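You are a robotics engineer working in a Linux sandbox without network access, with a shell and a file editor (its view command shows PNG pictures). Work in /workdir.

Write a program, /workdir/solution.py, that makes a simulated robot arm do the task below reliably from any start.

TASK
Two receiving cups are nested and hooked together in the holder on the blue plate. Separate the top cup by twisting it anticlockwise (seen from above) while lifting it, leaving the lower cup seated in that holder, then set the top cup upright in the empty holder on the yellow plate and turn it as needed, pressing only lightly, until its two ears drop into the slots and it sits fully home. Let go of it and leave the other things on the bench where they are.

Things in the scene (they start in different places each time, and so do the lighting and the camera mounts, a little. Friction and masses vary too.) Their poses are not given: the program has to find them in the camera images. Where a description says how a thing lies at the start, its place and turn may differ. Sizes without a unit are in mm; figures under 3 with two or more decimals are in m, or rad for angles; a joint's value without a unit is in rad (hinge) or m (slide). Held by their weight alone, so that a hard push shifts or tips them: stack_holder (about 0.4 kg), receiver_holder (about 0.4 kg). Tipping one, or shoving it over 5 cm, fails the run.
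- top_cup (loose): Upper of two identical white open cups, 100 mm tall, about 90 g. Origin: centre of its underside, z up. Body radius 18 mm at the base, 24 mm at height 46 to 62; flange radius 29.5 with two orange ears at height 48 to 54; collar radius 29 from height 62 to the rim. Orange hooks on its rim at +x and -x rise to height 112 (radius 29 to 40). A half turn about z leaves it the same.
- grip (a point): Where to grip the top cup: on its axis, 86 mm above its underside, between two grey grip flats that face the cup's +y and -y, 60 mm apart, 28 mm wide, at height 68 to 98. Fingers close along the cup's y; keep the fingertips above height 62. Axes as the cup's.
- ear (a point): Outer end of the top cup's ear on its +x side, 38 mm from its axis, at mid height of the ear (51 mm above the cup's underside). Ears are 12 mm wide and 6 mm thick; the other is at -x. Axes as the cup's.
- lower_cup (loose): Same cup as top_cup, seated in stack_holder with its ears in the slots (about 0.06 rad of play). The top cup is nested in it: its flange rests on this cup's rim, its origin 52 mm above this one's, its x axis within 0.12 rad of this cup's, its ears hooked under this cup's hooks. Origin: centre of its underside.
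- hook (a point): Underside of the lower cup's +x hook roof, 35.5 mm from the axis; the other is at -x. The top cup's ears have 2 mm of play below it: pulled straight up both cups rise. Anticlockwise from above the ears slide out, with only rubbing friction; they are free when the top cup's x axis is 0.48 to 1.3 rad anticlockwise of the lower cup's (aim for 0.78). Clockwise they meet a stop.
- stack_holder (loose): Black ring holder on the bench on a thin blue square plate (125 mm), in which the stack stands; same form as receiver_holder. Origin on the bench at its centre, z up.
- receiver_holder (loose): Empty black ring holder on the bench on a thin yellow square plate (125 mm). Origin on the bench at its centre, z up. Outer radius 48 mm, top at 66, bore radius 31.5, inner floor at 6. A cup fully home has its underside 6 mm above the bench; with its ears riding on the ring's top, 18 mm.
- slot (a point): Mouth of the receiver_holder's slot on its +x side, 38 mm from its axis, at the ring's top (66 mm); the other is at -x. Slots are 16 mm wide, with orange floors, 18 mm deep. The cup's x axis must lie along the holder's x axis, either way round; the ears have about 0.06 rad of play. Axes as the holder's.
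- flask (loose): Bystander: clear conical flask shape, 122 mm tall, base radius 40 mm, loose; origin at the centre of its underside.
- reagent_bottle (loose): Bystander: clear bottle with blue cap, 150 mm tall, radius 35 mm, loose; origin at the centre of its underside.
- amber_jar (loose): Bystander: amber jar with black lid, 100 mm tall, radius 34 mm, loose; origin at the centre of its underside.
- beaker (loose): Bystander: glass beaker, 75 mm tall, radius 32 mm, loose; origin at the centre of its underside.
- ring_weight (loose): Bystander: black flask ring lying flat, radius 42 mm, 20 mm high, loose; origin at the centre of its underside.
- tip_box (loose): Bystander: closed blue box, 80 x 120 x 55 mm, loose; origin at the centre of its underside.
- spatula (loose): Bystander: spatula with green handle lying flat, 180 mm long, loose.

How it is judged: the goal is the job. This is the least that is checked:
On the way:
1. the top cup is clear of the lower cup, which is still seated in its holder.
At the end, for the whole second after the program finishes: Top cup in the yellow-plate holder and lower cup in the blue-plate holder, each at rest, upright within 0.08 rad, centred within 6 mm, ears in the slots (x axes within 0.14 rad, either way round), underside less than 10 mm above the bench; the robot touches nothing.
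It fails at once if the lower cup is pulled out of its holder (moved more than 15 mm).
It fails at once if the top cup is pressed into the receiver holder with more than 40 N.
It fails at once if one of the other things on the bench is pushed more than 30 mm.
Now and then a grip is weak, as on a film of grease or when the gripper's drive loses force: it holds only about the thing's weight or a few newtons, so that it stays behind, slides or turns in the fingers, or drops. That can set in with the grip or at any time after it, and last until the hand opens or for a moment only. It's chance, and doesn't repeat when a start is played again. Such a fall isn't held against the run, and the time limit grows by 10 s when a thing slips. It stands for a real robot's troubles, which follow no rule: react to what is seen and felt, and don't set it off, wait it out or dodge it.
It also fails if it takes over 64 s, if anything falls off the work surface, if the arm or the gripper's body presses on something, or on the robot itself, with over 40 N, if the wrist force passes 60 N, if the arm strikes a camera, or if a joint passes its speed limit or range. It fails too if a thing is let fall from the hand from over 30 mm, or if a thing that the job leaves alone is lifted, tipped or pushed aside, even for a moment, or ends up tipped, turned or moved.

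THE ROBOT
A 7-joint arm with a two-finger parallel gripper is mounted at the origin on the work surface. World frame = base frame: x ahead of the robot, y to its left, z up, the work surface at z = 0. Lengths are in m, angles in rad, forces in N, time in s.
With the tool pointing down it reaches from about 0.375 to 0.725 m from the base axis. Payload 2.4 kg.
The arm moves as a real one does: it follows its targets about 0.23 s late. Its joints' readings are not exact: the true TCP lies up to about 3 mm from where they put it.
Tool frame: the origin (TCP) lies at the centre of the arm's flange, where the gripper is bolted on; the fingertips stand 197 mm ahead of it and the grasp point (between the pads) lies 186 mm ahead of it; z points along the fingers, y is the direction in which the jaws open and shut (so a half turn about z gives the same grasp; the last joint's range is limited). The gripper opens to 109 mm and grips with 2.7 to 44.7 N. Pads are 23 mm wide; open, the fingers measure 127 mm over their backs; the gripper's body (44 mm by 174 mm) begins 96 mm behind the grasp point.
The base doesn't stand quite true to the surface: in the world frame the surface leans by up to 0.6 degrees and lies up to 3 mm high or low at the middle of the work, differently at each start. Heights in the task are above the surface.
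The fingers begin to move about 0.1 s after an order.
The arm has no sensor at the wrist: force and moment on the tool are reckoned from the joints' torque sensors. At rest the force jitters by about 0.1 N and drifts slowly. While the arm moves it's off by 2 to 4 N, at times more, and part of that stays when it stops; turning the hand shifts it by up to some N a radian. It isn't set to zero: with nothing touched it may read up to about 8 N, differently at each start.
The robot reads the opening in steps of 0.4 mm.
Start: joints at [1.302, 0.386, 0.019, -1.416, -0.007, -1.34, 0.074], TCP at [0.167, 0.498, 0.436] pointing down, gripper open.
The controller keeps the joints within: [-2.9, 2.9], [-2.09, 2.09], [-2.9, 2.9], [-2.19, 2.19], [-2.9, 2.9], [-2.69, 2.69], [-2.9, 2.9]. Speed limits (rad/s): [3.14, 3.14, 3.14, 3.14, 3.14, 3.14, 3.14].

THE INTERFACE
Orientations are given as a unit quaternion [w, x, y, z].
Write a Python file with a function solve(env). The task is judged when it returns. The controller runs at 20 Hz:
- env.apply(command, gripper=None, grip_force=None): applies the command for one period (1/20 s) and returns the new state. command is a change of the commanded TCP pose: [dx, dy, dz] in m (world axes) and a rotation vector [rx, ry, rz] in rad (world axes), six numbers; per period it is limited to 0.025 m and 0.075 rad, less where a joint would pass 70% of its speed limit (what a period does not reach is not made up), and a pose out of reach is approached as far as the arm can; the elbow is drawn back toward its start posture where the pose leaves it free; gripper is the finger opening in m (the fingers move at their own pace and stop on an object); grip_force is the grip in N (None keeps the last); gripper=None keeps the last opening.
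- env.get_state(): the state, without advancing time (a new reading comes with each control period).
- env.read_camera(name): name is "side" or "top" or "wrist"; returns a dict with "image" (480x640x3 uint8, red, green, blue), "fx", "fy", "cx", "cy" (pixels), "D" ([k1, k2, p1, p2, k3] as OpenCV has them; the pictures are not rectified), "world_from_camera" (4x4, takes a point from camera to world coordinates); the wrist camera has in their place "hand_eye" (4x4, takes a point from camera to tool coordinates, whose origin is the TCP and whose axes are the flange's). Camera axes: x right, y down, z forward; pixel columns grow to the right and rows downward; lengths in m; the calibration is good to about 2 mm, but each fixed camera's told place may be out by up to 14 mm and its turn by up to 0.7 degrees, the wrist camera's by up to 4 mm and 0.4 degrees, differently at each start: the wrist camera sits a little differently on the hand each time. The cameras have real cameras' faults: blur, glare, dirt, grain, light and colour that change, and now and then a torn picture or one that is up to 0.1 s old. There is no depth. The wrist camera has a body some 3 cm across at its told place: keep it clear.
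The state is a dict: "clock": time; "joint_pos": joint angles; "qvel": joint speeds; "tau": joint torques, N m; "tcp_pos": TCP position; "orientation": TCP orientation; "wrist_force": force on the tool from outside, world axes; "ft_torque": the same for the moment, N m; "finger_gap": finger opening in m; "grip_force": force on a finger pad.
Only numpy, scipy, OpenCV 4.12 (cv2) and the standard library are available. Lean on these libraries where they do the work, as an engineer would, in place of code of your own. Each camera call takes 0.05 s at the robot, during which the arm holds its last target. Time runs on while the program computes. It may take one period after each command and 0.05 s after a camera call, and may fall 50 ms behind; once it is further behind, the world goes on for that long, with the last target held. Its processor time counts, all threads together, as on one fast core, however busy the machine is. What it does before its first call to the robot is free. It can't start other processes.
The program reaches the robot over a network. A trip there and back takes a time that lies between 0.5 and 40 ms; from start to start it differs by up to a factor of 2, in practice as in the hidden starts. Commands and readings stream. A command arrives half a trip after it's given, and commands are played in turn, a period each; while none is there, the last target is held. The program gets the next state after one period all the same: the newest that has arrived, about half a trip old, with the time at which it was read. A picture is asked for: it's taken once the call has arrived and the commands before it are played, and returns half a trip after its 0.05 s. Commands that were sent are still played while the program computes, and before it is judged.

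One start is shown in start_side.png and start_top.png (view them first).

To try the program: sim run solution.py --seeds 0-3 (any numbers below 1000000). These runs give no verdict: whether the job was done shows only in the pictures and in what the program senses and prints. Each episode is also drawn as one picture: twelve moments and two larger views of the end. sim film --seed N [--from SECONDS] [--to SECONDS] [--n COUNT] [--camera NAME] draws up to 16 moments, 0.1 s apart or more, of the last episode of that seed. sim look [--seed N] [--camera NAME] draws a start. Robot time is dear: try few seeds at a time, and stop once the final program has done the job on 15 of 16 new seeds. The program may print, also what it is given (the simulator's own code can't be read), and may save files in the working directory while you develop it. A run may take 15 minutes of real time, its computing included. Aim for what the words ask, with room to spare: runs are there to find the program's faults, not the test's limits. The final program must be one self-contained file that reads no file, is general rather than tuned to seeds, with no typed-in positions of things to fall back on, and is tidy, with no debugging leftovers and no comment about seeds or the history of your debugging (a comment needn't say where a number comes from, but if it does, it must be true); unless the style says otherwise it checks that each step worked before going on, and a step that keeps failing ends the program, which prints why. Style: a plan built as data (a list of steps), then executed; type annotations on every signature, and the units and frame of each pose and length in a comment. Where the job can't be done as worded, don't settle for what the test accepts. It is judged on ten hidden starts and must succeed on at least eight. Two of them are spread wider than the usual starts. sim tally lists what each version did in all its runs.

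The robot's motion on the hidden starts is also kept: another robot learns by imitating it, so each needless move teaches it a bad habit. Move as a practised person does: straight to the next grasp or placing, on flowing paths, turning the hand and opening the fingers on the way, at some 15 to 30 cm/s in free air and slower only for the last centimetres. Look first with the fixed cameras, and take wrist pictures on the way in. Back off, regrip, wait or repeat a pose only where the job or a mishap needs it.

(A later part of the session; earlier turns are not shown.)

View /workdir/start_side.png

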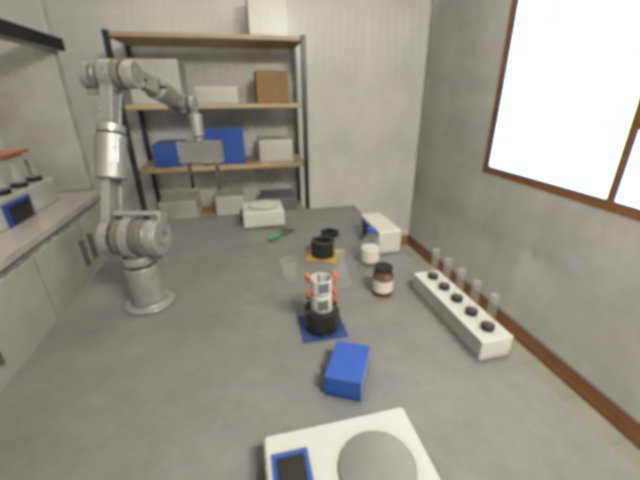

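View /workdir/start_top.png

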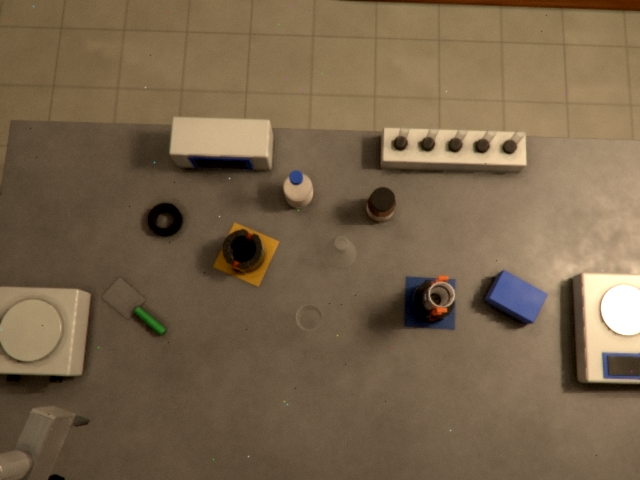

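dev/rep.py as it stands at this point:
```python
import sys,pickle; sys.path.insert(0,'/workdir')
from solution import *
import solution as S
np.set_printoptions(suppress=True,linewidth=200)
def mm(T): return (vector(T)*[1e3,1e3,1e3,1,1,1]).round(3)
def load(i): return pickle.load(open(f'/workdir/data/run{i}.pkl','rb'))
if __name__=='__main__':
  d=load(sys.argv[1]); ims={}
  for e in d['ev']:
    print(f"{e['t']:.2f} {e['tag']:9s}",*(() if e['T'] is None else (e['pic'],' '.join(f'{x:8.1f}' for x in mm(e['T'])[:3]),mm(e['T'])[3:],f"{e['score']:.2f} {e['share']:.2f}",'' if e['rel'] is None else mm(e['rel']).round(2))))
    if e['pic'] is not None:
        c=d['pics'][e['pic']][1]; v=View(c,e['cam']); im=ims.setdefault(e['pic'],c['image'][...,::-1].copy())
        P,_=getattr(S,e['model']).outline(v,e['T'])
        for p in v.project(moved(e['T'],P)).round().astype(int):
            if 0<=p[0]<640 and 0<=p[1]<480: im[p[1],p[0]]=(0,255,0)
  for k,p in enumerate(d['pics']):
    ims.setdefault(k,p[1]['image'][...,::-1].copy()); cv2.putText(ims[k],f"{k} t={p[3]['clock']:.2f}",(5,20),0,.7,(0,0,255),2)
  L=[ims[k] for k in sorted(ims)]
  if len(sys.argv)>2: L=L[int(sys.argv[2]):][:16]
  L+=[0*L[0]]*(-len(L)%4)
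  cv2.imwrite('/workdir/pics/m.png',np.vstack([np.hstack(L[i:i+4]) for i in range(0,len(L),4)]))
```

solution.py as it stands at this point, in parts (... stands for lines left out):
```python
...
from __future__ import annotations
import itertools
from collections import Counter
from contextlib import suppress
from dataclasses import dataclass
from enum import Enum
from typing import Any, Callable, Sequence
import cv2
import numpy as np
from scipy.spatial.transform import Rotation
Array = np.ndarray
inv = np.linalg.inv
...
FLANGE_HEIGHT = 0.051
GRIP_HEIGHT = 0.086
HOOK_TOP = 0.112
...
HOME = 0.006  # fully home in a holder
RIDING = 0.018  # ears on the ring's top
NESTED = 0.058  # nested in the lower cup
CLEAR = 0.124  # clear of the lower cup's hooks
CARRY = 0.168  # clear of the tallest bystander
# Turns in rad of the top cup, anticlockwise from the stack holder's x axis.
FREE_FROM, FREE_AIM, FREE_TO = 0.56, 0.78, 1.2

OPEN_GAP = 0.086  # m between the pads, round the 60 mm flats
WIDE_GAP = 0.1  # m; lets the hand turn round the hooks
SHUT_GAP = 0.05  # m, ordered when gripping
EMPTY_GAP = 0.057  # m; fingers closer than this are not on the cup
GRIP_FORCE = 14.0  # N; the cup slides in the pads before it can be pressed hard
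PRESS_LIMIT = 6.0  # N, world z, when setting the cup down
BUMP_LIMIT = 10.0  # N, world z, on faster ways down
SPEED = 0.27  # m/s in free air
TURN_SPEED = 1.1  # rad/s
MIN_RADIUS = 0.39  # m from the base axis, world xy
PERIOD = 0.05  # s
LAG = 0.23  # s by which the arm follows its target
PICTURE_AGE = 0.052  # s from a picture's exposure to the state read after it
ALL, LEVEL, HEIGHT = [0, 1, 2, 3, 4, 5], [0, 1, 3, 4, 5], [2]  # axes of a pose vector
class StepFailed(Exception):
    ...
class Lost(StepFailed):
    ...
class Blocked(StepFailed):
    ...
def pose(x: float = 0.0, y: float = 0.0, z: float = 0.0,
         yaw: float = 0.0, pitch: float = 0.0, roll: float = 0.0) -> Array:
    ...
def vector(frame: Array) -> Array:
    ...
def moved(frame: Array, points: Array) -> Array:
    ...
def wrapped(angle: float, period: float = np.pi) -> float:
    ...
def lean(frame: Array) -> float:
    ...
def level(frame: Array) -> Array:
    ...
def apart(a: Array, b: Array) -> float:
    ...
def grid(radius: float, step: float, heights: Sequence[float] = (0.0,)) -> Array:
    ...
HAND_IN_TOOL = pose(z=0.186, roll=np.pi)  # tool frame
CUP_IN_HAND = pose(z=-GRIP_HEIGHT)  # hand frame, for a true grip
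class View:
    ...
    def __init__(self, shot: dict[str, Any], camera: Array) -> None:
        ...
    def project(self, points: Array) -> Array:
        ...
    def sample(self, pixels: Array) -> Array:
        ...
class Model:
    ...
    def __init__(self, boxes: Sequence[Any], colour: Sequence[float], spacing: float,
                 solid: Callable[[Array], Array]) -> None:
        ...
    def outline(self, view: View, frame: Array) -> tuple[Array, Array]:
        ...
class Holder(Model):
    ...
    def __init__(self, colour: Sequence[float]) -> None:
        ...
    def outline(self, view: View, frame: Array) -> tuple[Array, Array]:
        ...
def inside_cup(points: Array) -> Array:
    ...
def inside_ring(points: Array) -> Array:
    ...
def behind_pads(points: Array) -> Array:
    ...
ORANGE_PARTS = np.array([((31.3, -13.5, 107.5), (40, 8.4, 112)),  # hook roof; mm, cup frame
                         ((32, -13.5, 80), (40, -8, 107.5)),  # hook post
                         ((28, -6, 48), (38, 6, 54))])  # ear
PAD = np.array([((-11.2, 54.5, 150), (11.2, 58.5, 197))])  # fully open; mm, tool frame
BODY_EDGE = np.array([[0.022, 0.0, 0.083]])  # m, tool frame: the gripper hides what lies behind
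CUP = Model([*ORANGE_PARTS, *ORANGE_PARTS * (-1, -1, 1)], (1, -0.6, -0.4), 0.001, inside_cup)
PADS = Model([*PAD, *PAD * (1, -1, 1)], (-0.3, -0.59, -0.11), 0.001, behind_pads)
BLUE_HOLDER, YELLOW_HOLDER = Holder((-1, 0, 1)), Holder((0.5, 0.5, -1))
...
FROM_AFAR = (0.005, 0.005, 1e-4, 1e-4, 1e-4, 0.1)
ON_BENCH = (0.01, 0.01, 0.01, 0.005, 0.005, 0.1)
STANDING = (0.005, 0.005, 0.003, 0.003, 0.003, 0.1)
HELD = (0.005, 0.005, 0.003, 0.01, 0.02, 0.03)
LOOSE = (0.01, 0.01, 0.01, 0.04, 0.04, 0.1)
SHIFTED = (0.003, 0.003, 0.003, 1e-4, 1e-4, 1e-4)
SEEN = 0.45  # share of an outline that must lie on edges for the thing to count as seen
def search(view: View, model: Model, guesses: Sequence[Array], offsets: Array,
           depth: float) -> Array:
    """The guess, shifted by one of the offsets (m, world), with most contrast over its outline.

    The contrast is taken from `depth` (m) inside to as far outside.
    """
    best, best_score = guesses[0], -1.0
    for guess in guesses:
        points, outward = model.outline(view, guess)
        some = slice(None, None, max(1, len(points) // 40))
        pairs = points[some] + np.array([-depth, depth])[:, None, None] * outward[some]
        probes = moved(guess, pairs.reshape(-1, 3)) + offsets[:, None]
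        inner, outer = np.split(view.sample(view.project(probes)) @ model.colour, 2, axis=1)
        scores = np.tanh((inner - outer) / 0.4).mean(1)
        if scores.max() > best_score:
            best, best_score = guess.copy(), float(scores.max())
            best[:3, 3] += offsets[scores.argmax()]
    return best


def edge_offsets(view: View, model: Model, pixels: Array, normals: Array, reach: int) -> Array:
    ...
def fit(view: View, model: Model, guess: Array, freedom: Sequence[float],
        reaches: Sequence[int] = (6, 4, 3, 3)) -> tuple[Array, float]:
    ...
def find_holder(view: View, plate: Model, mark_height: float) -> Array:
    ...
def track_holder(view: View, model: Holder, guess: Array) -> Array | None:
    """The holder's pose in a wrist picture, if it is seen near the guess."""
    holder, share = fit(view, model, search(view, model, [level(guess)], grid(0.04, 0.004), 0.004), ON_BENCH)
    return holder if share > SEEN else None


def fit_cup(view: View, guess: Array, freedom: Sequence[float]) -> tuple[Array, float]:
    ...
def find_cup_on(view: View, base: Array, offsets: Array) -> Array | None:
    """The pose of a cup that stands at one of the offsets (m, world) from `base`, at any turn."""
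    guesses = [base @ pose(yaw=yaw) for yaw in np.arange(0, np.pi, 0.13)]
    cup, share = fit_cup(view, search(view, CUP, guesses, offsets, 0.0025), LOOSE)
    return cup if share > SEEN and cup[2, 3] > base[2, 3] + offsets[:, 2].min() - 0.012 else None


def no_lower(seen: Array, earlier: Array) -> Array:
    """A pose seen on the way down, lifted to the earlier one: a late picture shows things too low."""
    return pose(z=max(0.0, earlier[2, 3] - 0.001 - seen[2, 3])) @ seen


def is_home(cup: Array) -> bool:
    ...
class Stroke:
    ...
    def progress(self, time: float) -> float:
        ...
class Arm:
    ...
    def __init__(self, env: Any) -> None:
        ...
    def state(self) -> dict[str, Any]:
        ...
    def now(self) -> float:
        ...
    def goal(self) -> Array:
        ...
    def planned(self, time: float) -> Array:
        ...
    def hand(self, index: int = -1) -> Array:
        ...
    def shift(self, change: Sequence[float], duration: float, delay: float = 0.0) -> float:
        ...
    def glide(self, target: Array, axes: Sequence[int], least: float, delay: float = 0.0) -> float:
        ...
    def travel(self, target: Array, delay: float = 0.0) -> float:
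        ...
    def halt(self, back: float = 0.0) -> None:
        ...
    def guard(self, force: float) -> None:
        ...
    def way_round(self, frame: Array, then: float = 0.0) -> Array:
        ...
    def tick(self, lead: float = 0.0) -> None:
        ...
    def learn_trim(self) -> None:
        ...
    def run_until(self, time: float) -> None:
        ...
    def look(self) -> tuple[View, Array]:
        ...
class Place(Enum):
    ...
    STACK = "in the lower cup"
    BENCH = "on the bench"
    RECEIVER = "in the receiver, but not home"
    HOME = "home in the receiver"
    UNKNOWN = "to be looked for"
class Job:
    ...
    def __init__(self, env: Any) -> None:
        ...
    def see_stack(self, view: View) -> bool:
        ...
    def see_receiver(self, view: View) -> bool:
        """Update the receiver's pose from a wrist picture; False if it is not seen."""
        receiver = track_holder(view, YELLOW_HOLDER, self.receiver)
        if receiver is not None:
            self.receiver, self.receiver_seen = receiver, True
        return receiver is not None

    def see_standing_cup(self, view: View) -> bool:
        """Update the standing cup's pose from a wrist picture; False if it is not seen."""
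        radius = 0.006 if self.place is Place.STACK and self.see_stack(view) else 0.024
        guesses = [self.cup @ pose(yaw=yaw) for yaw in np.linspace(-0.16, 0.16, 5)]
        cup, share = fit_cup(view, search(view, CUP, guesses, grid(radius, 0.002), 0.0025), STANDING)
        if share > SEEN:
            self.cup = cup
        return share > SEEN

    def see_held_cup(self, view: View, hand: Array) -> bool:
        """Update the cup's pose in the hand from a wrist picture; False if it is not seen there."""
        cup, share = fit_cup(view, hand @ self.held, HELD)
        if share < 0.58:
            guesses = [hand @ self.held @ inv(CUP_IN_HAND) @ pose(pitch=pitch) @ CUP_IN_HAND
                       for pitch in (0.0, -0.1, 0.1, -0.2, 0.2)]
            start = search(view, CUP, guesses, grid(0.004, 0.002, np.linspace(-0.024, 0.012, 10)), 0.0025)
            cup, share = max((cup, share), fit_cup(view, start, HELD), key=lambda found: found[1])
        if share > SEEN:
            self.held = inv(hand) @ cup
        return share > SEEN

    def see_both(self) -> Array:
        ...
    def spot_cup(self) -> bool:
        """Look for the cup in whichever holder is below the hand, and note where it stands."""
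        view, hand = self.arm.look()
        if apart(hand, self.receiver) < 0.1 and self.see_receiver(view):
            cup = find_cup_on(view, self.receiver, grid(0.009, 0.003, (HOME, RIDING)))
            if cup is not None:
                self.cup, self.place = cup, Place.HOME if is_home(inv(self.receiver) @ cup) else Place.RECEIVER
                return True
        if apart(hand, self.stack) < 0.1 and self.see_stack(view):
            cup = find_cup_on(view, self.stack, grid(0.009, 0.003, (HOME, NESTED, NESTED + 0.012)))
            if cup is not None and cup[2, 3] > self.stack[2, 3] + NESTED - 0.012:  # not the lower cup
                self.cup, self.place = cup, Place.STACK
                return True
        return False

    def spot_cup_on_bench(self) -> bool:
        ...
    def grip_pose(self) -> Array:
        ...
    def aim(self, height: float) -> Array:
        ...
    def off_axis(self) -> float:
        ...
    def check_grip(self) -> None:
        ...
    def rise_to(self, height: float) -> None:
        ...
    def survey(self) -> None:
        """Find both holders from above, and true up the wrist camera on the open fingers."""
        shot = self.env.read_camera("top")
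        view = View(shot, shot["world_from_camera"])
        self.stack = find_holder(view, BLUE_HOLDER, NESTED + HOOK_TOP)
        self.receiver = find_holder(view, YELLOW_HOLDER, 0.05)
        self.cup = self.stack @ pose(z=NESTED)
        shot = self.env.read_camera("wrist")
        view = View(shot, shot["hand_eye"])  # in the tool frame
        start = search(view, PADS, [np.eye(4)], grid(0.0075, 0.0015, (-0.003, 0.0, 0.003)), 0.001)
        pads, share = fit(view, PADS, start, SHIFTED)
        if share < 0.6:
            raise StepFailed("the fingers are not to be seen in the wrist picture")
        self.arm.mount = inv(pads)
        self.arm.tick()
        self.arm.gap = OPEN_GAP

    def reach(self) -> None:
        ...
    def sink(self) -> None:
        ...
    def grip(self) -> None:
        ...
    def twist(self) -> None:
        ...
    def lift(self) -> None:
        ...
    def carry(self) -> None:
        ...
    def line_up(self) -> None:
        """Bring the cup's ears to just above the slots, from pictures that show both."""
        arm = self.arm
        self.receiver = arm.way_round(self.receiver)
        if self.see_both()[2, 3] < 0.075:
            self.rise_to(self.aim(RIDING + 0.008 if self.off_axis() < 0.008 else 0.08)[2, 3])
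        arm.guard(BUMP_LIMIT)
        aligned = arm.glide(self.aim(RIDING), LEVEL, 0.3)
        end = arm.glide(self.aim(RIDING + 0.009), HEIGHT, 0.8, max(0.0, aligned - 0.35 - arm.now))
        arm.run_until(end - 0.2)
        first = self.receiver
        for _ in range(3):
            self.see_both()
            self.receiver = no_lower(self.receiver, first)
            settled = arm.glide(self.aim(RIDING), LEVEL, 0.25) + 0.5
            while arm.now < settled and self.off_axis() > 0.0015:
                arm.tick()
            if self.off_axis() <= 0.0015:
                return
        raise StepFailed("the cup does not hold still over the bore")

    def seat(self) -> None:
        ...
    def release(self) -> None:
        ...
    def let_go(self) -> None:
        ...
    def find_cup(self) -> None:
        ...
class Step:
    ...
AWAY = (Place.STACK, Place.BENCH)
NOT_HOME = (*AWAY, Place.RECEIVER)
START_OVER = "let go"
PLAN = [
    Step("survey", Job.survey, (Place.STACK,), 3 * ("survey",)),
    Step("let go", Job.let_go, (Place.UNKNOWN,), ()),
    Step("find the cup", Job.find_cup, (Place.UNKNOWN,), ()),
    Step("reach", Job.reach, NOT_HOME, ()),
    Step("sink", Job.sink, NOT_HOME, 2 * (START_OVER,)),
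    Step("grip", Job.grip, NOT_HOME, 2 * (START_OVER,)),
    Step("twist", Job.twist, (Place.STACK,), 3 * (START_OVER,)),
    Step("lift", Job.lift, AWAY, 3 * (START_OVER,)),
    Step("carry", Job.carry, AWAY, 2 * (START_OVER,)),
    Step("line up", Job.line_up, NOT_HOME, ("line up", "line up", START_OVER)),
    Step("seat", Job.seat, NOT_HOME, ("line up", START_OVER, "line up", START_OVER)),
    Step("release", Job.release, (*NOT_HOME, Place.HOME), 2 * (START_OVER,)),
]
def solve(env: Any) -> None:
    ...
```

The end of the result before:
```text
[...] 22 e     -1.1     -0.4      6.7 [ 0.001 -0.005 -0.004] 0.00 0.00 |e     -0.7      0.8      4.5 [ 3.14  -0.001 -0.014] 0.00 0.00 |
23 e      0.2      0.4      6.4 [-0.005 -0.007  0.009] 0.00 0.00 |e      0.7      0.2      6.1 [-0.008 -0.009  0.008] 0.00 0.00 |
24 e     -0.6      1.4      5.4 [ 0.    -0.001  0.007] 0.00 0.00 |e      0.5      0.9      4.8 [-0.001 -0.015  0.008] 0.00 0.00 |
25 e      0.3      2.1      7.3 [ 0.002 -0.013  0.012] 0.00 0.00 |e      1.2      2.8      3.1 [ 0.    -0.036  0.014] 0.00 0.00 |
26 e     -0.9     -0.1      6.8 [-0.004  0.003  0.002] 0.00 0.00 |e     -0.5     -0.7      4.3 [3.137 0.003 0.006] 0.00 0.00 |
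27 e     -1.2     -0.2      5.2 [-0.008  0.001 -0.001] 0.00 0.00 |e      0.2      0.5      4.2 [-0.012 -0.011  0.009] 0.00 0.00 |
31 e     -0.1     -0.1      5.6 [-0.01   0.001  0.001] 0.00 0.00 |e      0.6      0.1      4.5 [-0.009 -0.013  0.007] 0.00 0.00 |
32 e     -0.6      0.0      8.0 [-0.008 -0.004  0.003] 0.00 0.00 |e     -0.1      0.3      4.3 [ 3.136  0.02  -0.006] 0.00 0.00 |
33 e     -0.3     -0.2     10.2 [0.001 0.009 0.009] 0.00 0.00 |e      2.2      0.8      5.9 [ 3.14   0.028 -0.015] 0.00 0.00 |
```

```bash
cd /workdir && cat > dev/tilt.py <<'E'
from rep import *
def circle(r,z): a=np.linspace(0,2*np.pi,60); return np.c_[r*np.cos(a),r*np.sin(a),0*a+z]
tiles=[]
for r in map(int,sys.argv[1:]):
    d=load(r); h=[e for e in d['ev'] if e['tag']=='holder'][-1]; c=[e for e in d['ev'] if e['tag']=='on'][-1]
    v=View(d['pics'][h['pic']][1],h['cam']); H=h['T']; res=[]
    yaw=vector(inv(H)@c['T'])[3]
    for p in np.arange(-.24,.25,.04):
        best=max((fit(v,CUP,H@pose(z=.057+dz)@pose(pitch=p)@pose(z=-.051,yaw=yaw),(.001,.001,.002,.01,.01,.05),(4,3,3)) for dz in(0,.004)),key=lambda f:f[1])
        res.append((best[1],p,best[0]))
    print(r,'old',mm(inv(H)@c['T']),round(c['share'],2),'hooktop',(inv(H)@c['T']@(0,0,.112,1))[:3].round(4)*1e3)
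    print('   ',[(round(p,2).item(),round(s,2)) for s,p,_ in res])
    s,p,T=max(res,key=lambda x:x[0]); print('    best',mm(inv(H)@T))
    for F in (c['T'],T):
        im=cv2.resize(v.shot['image'][...,::-1],None,fx=3,fy=3,interpolation=cv2.INTER_CUBIC)
        P=np.vstack([CUP.outline(v,F)[0],circle(.029,.1),circle(.016,.003)])
        for q in v.project(moved(F,P)): cv2.circle(im,tuple(((q+.5)*3-.5).round().astype(int)),1,(0,255,0),-1)
        q=(v.project(moved(H,np.array([[0,0,.08]])))[0]*3).astype(int)
        tiles.append(im[q[1]-330:q[1]+370,q[0]-220:q[0]+220])
cv2.imwrite('pics/w.png',np.hstack(tiles[:4]))
E
python3 dev/tilt.py 29 31 30 33 25 24
```

View /workdir/pics/w.png

```text
29 old [-5.957  0.364  2.293 -3.122 -0.027  0.006] 0.78 hooktop [ -3.    1.  114.3]
    [(-0.24, 0.32), (-0.2, 0.33), (-0.16, 0.4), (-0.12, 0.49), (-0.08, 0.67), (-0.04, 0.76), (0.0, 0.75), (0.04, 0.58), (0.08, 0.63), (0.12, 0.37), (0.16, 0.3), (0.2, 0.34), (0.24, 0.21)]
    best [ 2.663  0.277  7.598 -3.118  0.035  0.006]
31 old [ 0.649  0.118  4.482 -0.009 -0.013  0.007] 0.78 hooktop [ -0.8  -0.6 116.5]
    [(-0.24, 0.28), (-0.2, 0.26), (-0.16, 0.39), (-0.12, 0.43), (-0.08, 0.46), (-0.04, 0.71), (0.0, 0.73), (0.04, 0.7), (0.08, 0.59), (0.12, 0.39), (0.16, 0.24), (0.2, 0.25), (0.24, 0.21)]
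    best [ 0.326 -0.027  4.48  -0.009 -0.01   0.006]
30 old [-10.922  -2.056   0.631   3.135   0.001   0.042] 0.56 hooktop [-11.    2.6 112.5]
    [(-0.24, 0.32), (-0.2, 0.32), (-0.16, 0.53), (-0.12, 0.49), (-0.08, 0.42), (-0.04, 0.41), (0.0, 0.38), (0.04, 0.32), (0.08, 0.29), (0.12, 0.27), (0.16, 0.17), (0.2, 0.23), (0.24, 0.22)]
    best [ 8.634  1.075  5.994 -3.127  0.159  0.004]
33 old [ 2.164  0.794  5.859  3.14   0.028 -0.015] 0.67 hooktop [ -0.9  -0.9 117.8]
    [(-0.24, 0.28), (-0.2, 0.28), (-0.16, 0.27), (-0.12, 0.46), (-0.08, 0.58), (-0.04, 0.66), (0.0, 0.66), (0.04, 0.66), (0.08, 0.6), (0.12, 0.59), (0.16, 0.27), (0.2, 0.31), (0.24, 0.25)]
    best [ 2.599  0.238  5.764  3.139  0.034 -0.01 ]
25 old [ 1.203  2.779  3.128  0.    -0.036  0.014] 0.83 hooktop [ -2.8   1.2 115. ]
    [(-0.24, 0.23), (-0.2, 0.3), (-0.16, 0.38), (-0.12, 0.46), (-0.08, 0.66), (-0.04, 0.79), (0.0, 0.78), (0.04, 0.78), (0.08, 0.6), (0.12, 0.29), (0.16, 0.27), (0.2, 0.19), (0.24, 0.23)]
    best [ 1.624  1.964  3.235 -0.    -0.041  0.006]
24 old [ 0.471  0.917  4.785 -0.001 -0.015  0.008] 0.8 hooktop [ -1.2   0.1 116.8]
    [(-0.24, 0.25), (-0.2, 0.28), (-0.16, 0.34), (-0.12, 0.3), (-0.08, 0.66), (-0.04, 0.74), (0.0, 0.8), (0.04, 0.72), (0.08, 0.7), (0.12, 0.48), (0.16, 0.24), (0.2, 0.28), (0.24, 0.27)]
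    best [ 0.22   0.608  4.907 -0.    -0.012  0.005]
```

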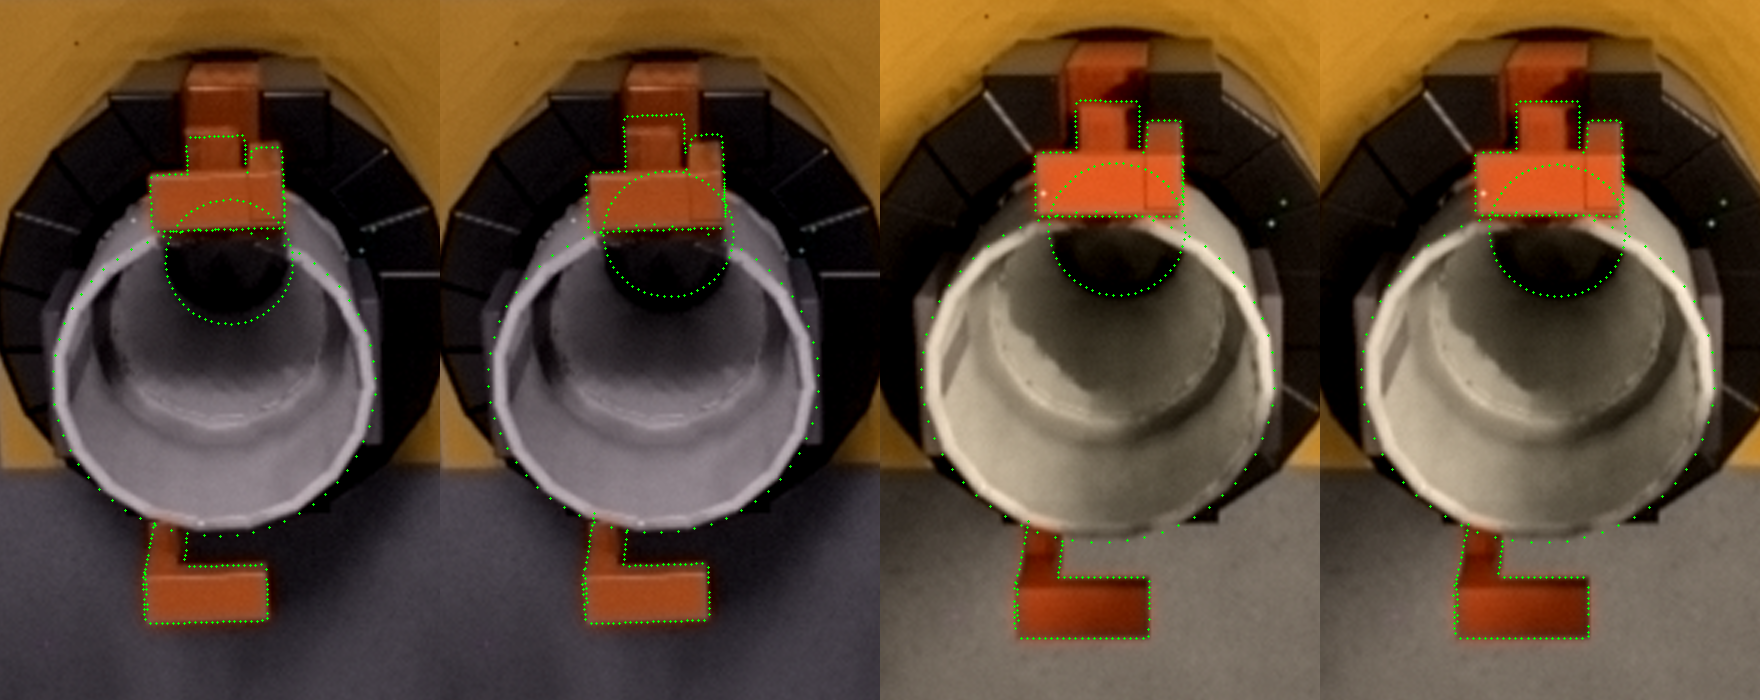

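```bash
cd /workdir && cat dev/bench.py | head -70; python3 - <<'E'
import sys; sys.path.insert(0,'dev')
from rep import *
d=load(30); ims=[]
for k in (19,20,21,23):
    e=[e for e in d['ev'] if e['pic']==k and e['tag']=='holder'][0]
    v=View(d['pics'][k][1],e['cam']); im=v.shot['image'][...,::-1].copy()
    T=e['T'].copy(); T[:3,3]=(.4490,.2785,.0055)
    for p in v.project(moved(T,YELLOW_HOLDER.outline(v,T)[0])).round().astype(int):
        if 0<=p[0]<640 and 0<=p[1]<480: im[p[1],p[0]]=(255,0,0)
    ims.append(cv2.resize(im[80:440,120:500],None,fx=2,fy=2))
cv2.imwrite('pics/w.png',np.vstack([np.hstack(ims[:2]),np.hstack(ims[2:])]))
E
```

View /workdir/pics/w.png

```text
from rep import *
import inspect
src_e=inspect.getsource(S.edge_offsets); src_f=inspect.getsource(S.fit)
def variant(ch,sat,mixc):
    e=src_e; f=src_f
    if ch==1: e=e.replace("(abs(luma[:, 1:-3] - luma[:, 3:-1]) + 0.08 * drop)","abs(rgb[:, 1:-3] - rgb[:, 3:-1]).mean(2)")
    if ch==2: e=e.replace("(abs(luma[:, 1:-3] - luma[:, 3:-1]) + 0.08 * drop)","(np.median(abs(rgb[:, 1:-3] - rgb[:, 3:-1]),2)+.08*drop)")
    if ch>=3:
        e=e.replace("-reach - 3, reach + 4","-reach - 4, reach + 5").replace("tint[:, :-4] - tint[:, 4:]","tint[:, 1:-5] - tint[:, 5:-1]").replace("steps[3:-3]","steps[4:-4]").replace("steps[peak + 2]","steps[peak + 3]")
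        X={3:"rgb",4:"luma[...,None]",5:"rgb",6:"rgb",7:"rgb"}[ch]; k={3:.08,4:.04,5:.02,6:.005,7:.02}[ch]
        dd="drop" if ch<7 else "np.sqrt(drop)"
        e=e.replace("drop * (abs(luma[:, 1:-3] - luma[:, 3:-1]) + 0.08 * drop)",f"{dd}*(np.maximum(abs({X}[:,2:-4]-{X}[:,4:-2])-abs({X}[:,:-6]-{X}[:,6:])/2.5,0).mean(2)+{k}*drop)")
    if sat:
        f=f.replace("        for scale in","        trust=np.where((view.sample((pixels+4*normals)[None])[0]*view.bench).min(1)[seen]>248,%g,1)\n        for scale in"%sat).replace("jacobian.T / (1","trust*jacobian.T / (1")
    exec(e,S.__dict__); exec(f,S.__dict__)
def gain(c,g):
    if g==1: return c
    return dict(c,image=np.clip(c['image']*g,0,255).astype('u1'))
R=[]
for i in [0,*range(17,27),30,31,33]:
    d=load(i); H=[e for e in d['ev'] if e['tag']=='holder' and 'YELLOW' in e['model']]
    C=[e for e in d['ev'] if e['tag']=='held' and e['pic'] in [h['pic'] for h in H]][:3]
    if i==0: H=H[1:]; C=C[1:]
    if i==30: C=[C[0],C[2],[e for e in d['ev'] if e['tag']=='held' and e['pic']==21][0]]
    R.append((i,d,H[-1],[h for h in H[:-1]][1:3],C))
for ch,sat in ((3,0),(4,0),(5,0),(6,0),(7,0),(5,.02),(7,.02)):
  variant(ch,sat,1)
  for g in (1,'over'):
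    ez=[];ey=[];sh=[];cs=[];cz=[];cx=[]
    for i,d,ref,H,C in R:
        k=1 if g==1 else max(1,235/np.median(d['pics'][ref['pic']][1]['image']))
        for h in H:
            v=View(gain(d['pics'][h['pic']][1],k),h['cam']); T,s=S.fit(v,YELLOW_HOLDER,search(v,YELLOW_HOLDER,[level(ref['T'])],grid(.012,.004),.004),ON_BENCH)
            r=inv(ref['T'])@T@pose(z=.066); ez.append(r[2,3]*1e3-66); ey.append(np.hypot(*r[:2,3])*1e3); sh.append(s)
        for e in C:
            v=View(gain(d['pics'][e['pic']][1],k),e['cam']); Hd=e['T']@inv(e['rel']); v.last_row=v.project(moved(Hd@inv(HAND_IN_TOOL),BODY_EDGE))[0,1]-4
            T,s=S.fit_cup(v,Hd@C[0]['rel'],HELD); cs.append(s); r=inv(Hd@C[0]['rel']@pose(z=.051))@T@pose(z=.051); cz.append(r[2,3]*1e3); cx.append(np.hypot(*r[:2,3])*1e3)
        if i==30 and g==1: print('     run30',np.round(ez[-2:],1),np.round(ey[-2:],1),np.round(cs[-3:],2))
    f=lambda a:f"{np.median(np.abs(a)):.1f}/{np.max(np.abs(a)):.1f}"
    print(ch,sat,g,'holder z',f(ez),'xy',f(ey),'share %.2f/%.2f'%(np.mean(sh),min(sh)),'| cup z',f(cz),'xy',f(cx),'share %.2f/%.2f'%(np.mean(cs),min(cs)))
```

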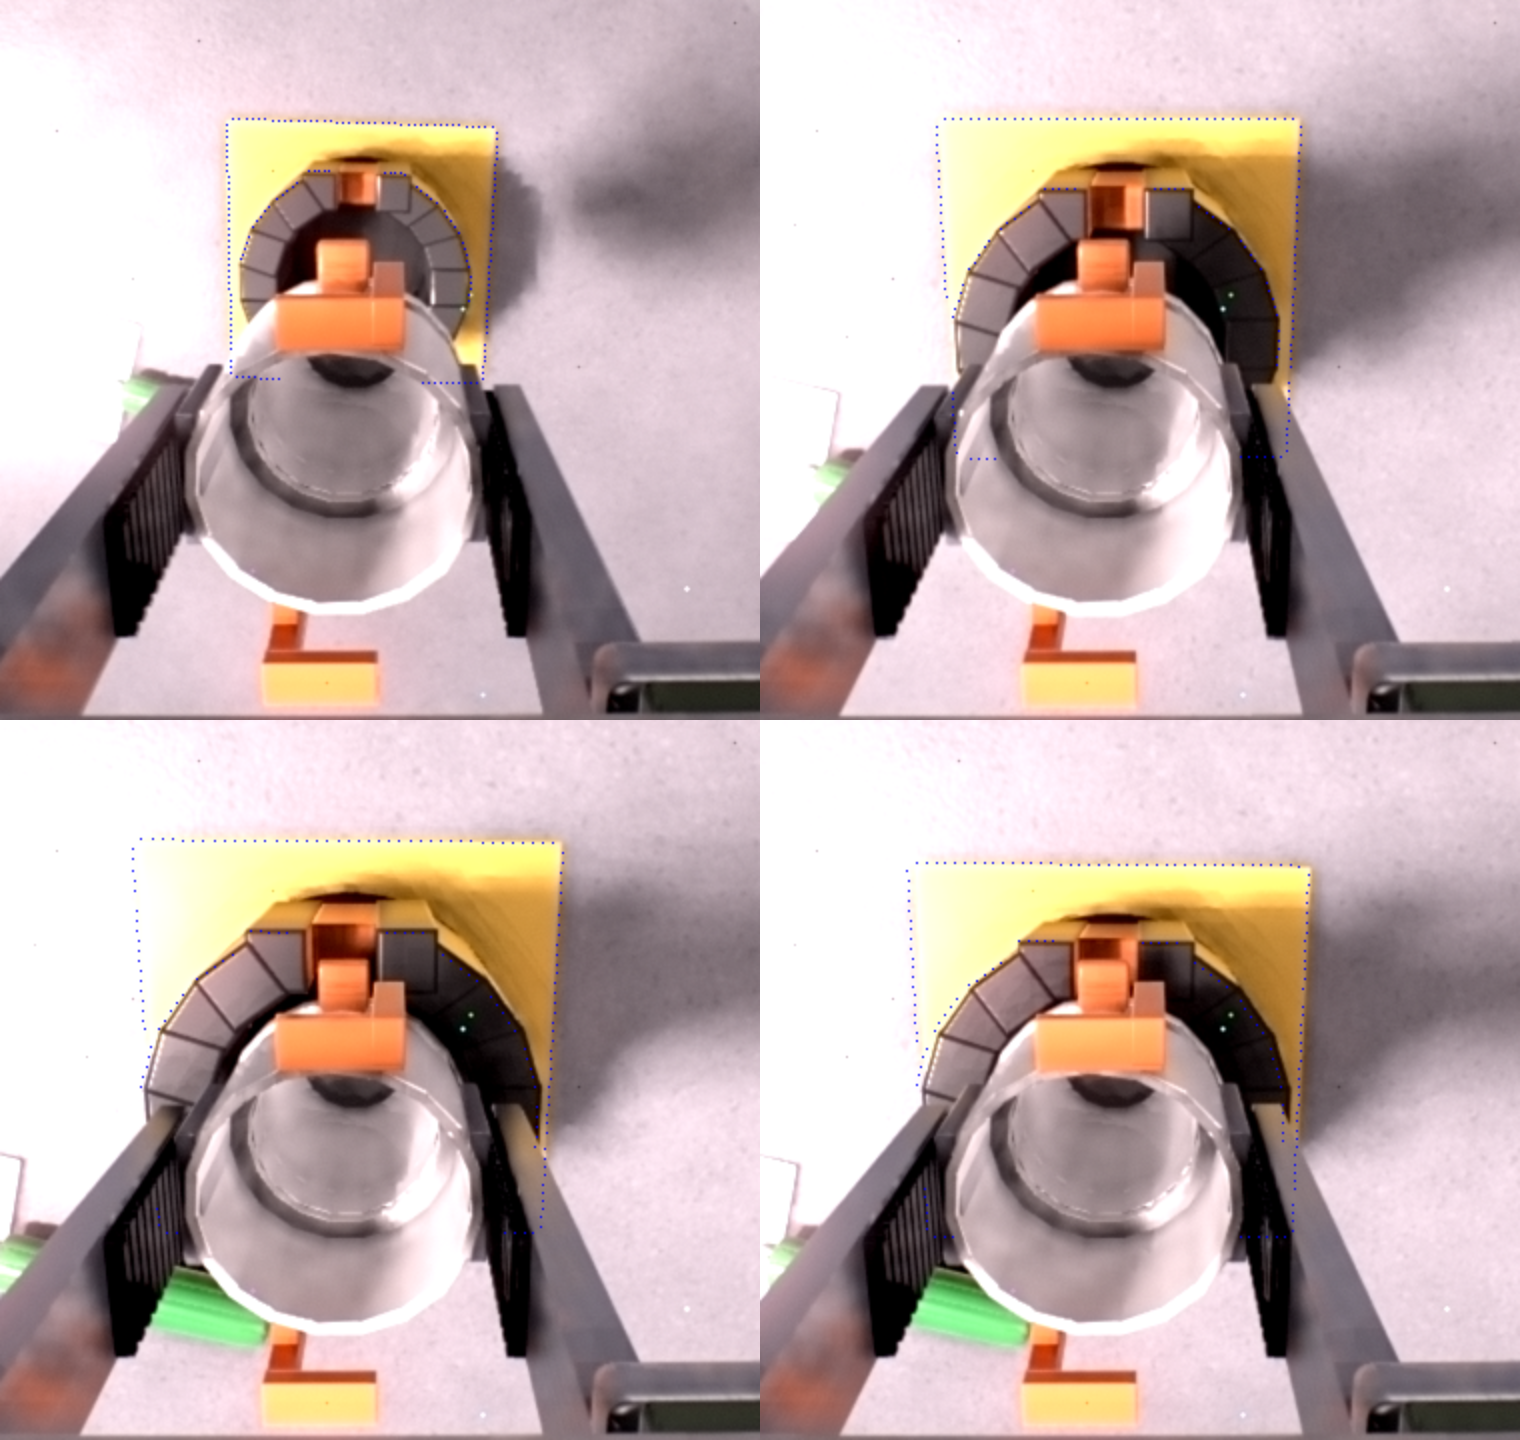

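```bash
cd /workdir && cp solution.py dev/sol_v16.py && python3 - <<'E'
s=open('solution.py').read()
def rep(a,b,n=1):
    global s
    assert s.count(a)==n,(a,s.count(a)); s=s.replace(a,b)
rep('''           depth: float) -> Array:
    """The guess, shifted by one of the offsets (m, world), with most contrast over its outline.

    The contrast is taken from `depth` (m) inside to as far outside.
    """
    best, best_score = guesses[0], -1.0
''','''           depth: float) -> list[Array]:
    """The guesses, each shifted by the offset (m, world) with most contrast over its outline.

    The best comes first. The contrast is taken from `depth` (m) inside to as far outside.
    """
    found = []
''')
rep('''        if scores.max() > best_score:
            best, best_score = guess.copy(), float(scores.max())
            best[:3, 3] += offsets[scores.argmax()]
    return best
''','''        found.append((scores.max(), pose(*offsets[scores.argmax()]) @ guess))
    return [frame for _, frame in sorted(found, key=lambda pair: -pair[0])]
''')
rep('''    holder, share = fit(view, model, search(view, model, [level(guess)], grid(0.04, 0.004), 0.004), ON_BENCH)
''','''    start = search(view, model, [level(guess)], grid(0.04, 0.004), 0.004)[0]
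    holder, share = fit(view, model, start, ON_BENCH)
''')
rep('''    cup, share = fit_cup(view, search(view, CUP, guesses, offsets, 0.0025), LOOSE)
    return cup if share > SEEN and cup[2, 3] > base[2, 3] + offsets[:, 2].min() - 0.012 else None
''','''    starts = search(view, CUP, guesses, offsets, 0.0025)[:4]
    cup, share = max((fit_cup(view, start, LOOSE) for start in starts), key=lambda found: found[1])
    return cup if share > SEEN and cup[2, 3] > base[2, 3] + offsets[:, 2].min() - 0.012 else None


def leaning_in(holder: Array, cup: Array) -> Array:
    """The cup's pose, turned about its hooks (which are seen best) until its flange is in the bore."""
    top, flange = moved(cup, np.array([(0, 0, HOOK_TOP), (0, 0, FLANGE_HEIGHT)]))
    aside = moved(inv(holder), flange[None])[0] * (1, 1, 0)  # m, holder frame
    excess = holder[:3, :3] @ aside * max(0.0, 1 - BORE_PLAY / (np.linalg.norm(aside) + 1e-9))
    turn = np.eye(4)
    turn[:3, :3] = Rotation.from_rotvec(np.cross(holder[:3, 2], excess) / (HOOK_TOP - FLANGE_HEIGHT)).as_matrix()
    return pose(*top) @ turn @ pose(*-top) @ cup
''')
rep('''    """A pose seen on the way down, lifted to the earlier one: a late picture shows things too low."""''',
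'''    """A pose seen from nearer, lifted to the earlier one: glare and late pictures show things too low."""''')
rep('''OPEN_GAP = 0.086''','''BORE_PLAY = 0.003  # m by which the cup's flange can stand off a holder's axis
OPEN_GAP = 0.086''')
rep('''        if receiver is not None:
            self.receiver, self.receiver_seen = receiver, True
        return receiver is not None
''','''        if receiver is None:
            return False
        self.receiver = no_lower(receiver, self.receiver) if self.receiver_seen else receiver
        self.receiver_seen = True
        return True
''')
rep('''        cup, share = fit_cup(view, search(view, CUP, guesses, grid(radius, 0.002), 0.0025), STANDING)''',
'''        cup, share = fit_cup(view, search(view, CUP, guesses, grid(radius, 0.002), 0.0025)[0], STANDING)''')
rep('''np.linspace(-0.024, 0.012, 10)), 0.0025)
            cup, share = max((cup, share), fit_cup(view, start, HELD), key=lambda found: found[1])
''','''np.linspace(-0.024, 0.012, 10)), 0.0025)[0]
            slid, slid_share = fit_cup(view, start, HELD)
            if slid_share > share + 0.1:
                cup, share = slid, slid_share
''')
rep('''grid(0.009, 0.003, (HOME, RIDING)))
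            if cup is not None:
                self.cup, self.place = cup, Place.HOME if is_home(inv(self.receiver) @ cup) else Place.RECEIVER
''','''grid(0.015, 0.003, (HOME, RIDING)))
            if cup is not None:
                self.cup = leaning_in(self.receiver, cup)
                self.place = Place.HOME if is_home(inv(self.receiver) @ self.cup) else Place.RECEIVER
''')
rep("(-0.003, 0.0, 0.003)), 0.001)","(-0.003, 0.0, 0.003)), 0.001)[0]")
rep('''        first = self.receiver
''','')
rep('''            self.receiver = no_lower(self.receiver, first)
''','')
open('solution.py','w').write(s)
E
cat > dev/on.py <<'E'
from rep import *
import time
for r in map(int,sys.argv[1:]):
    d=load(r)
    for c in [e for e in d['ev'] if e['tag'] in('on','standing')]:
        h=[e for e in d['ev'] if e['tag']=='holder' and e['pic']==c['pic']]
        if not h or (r!=30 and c['tag']!='on'): continue
        h=h[0]; v=View(d['pics'][h['pic']][1],h['cam']); H=h['T']
        Y='YELLOW' in h['model']; t=time.process_time()
        offs=grid(0.015, 0.003, (HOME, RIDING)) if Y else grid(0.009, 0.003, (HOME, NESTED, NESTED + 0.012))
        st=search(v,CUP,[H@pose(yaw=y) for y in np.arange(0,np.pi,.13)],offs,.0025)[:4]
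        F=[fit_cup(v,s,LOOSE) for s in st]; T,s=max(F,key=lambda f:f[1]); t=time.process_time()-t
        L=inv(H)@leaning_in(H,T)
        print(r,c['pic'],'Y' if Y else 'B',mm(inv(H)@T).round(2),[round(f[1],2) for f in F],'lean',round(lean(L),3),is_home(L),f'{t:.2f}s')
E
python3 dev/on.py 30 29 24 25 26 27 28 31 32 33
```

```text
30 3 B [ 1.51  1.48 58.38  3.12  0.04 -0.03] [0.44, 0.45, 0.71, 0.41] lean 0.049 False 0.28s
30 4 B [10.35  0.28 63.51 -0.03 -0.1   0.02] [0.36, 0.47, 0.33, 0.46] lean 0.071 False 0.27s
30 7 B [ 4.27  3.09 12.74 -0.    0.03  0.02] [0.49, 0.39, 0.31, 0.36] lean 0.085 False 0.27s
30 8 B [ 4.87  1.39 14.26  0.01  0.03  0.  ] [0.42, 0.55, 0.49, 0.4] lean 0.087 False 0.26s
30 9 B [ 4.23  2.6  13.78 -3.14 -0.04 -0.02] [0.47, 0.39, 0.41, 0.62] lean 0.087 False 0.27s
30 10 B [ 3.54 -1.01 61.51  0.51 -0.05  0.07] [0.42, 0.44, 0.35, 0.36] lean 0.136 False 0.27s
30 11 B [-1.22  3.37 63.03  0.75 -0.02  0.03] [0.46, 0.64, 0.33, 0.35] lean 0.038 False 0.27s
30 12 B [-0.16  1.32 53.89  0.78 -0.02 -0.01] [0.58, 0.46, 0.34, 0.38] lean 0.02 False 0.27s
30 13 B [ 0.6   2.1  60.21  0.79 -0.02 -0.01] [0.56, 0.47, 0.35, 0.28] lean 0.025 False 0.28s
30 14 B [ 2.12  1.01 59.46  0.77 -0.03 -0.02] [0.59, 0.41, 0.26, 0.31] lean 0.031 False 0.27s
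30 15 B [ 2.03  1.64 59.68  0.76 -0.03 -0.01] [0.58, 0.46, 0.25, 0.42] lean 0.031 False 0.26s
30 16 B [-0.93  0.55 56.88  0.75 -0.02  0.01] [0.6, 0.41, 0.31, 0.21] lean 0.024 False 0.26s
30 26 Y [-8.92  0.97  2.13 -3.14 -0.01  0.02] [0.45, 0.47, 0.28, 0.39] lean 0.095 False 0.30s
30 27 Y [-8.67  1.22  2.66  3.14 -0.    0.02] [0.47, 0.48, 0.26, 0.37] lean 0.099 False 0.32s
30 28 Y [-10.89  -1.65   0.67   3.11   0.     0.05] [0.57, 0.57, 0.35, 0.35] lean 0.14 False 0.31s
30 29 Y [-10.92  -2.06   0.63   3.14   0.     0.04] [0.56, 0.54, 0.29, 0.31] lean 0.137 False 0.30s
29 9 Y [-5.38  0.92  2.5   0.02  0.02 -0.  ] [0.79, 0.8, 0.54, 0.44] lean 0.006 True 0.30s
29 10 Y [-5.97  0.74  2.28  0.02  0.03 -0.  ] [0.78, 0.8, 0.55, 0.42] lean 0.008 True 0.31s
24 10 Y [ 0.62  0.95  4.83  3.14  0.02 -0.01] [0.8, 0.81, 0.8, 0.42] lean 0.018 True 0.30s
25 8 B [-0.01  2.79 55.61  0.74 -0.03  0.  ] [0.69, 0.35, 0.69, 0.4] lean 0.034 False 0.22s
25 16 Y [ 1.2   2.78  3.13  0.   -0.04  0.01] [0.83, 0.82, 0.8, 0.6] lean 0.039 True 0.18s
26 11 B [-0.26  1.73 58.46 -3.13  0.   -0.01] [0.67, 0.67, 0.38, 0.46] lean 0.011 False 0.27s
26 19 Y [-0.56 -0.68  4.3  -0.   -0.   -0.01] [0.77, 0.79, 0.69, 0.46] lean 0.007 True 0.31s
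27 10 Y [-0.08  4.83  7.82  3.12  0.   -0.17] [0.59, 0.55, 0.49, 0.2] lean 0.176 False 0.29s
27 14 Y [-1.16 -0.24  5.21 -0.01  0.   -0.  ] [0.75, 0.74, 0.36, 0.6] lean 0.002 True 0.30s
27 15 Y [ 0.27  0.28  4.39  3.13  0.01 -0.01] [0.77, 0.77, 0.73, 0.64] lean 0.014 True 0.29s
28 11 Y [-12.1   12.87   2.23   1.54  -0.01   0.01] [0.37, 0.25, 0.36, 0.36] lean 0.218 False 0.29s
28 13 B [-0.8  -1.68  3.71  0.02  0.04 -0.01] [0.58, 0.56, 0.49, 0.44] lean 0.037 True 0.26s
31 8 B [-0.61 -1.23 57.13  0.77  0.01 -0.01] [0.78, 0.32, 0.58, 0.31] lean 0.017 False 0.21s
31 16 Y [ 0.65  0.12  4.48 -0.01 -0.01  0.01] [0.78, 0.77, 0.49, 0.45] lean 0.015 True 0.26s
32 17 Y [-0.05  0.28  4.29  3.14  0.02 -0.01] [0.82, 0.78, 0.78, 0.47] lean 0.021 True 0.34s
33 13 Y [ 7.07  1.88  9.92  0.01 -0.06  0.03] [0.67, 0.76, 0.69, 0.47] lean 0.044 True 0.36s
```

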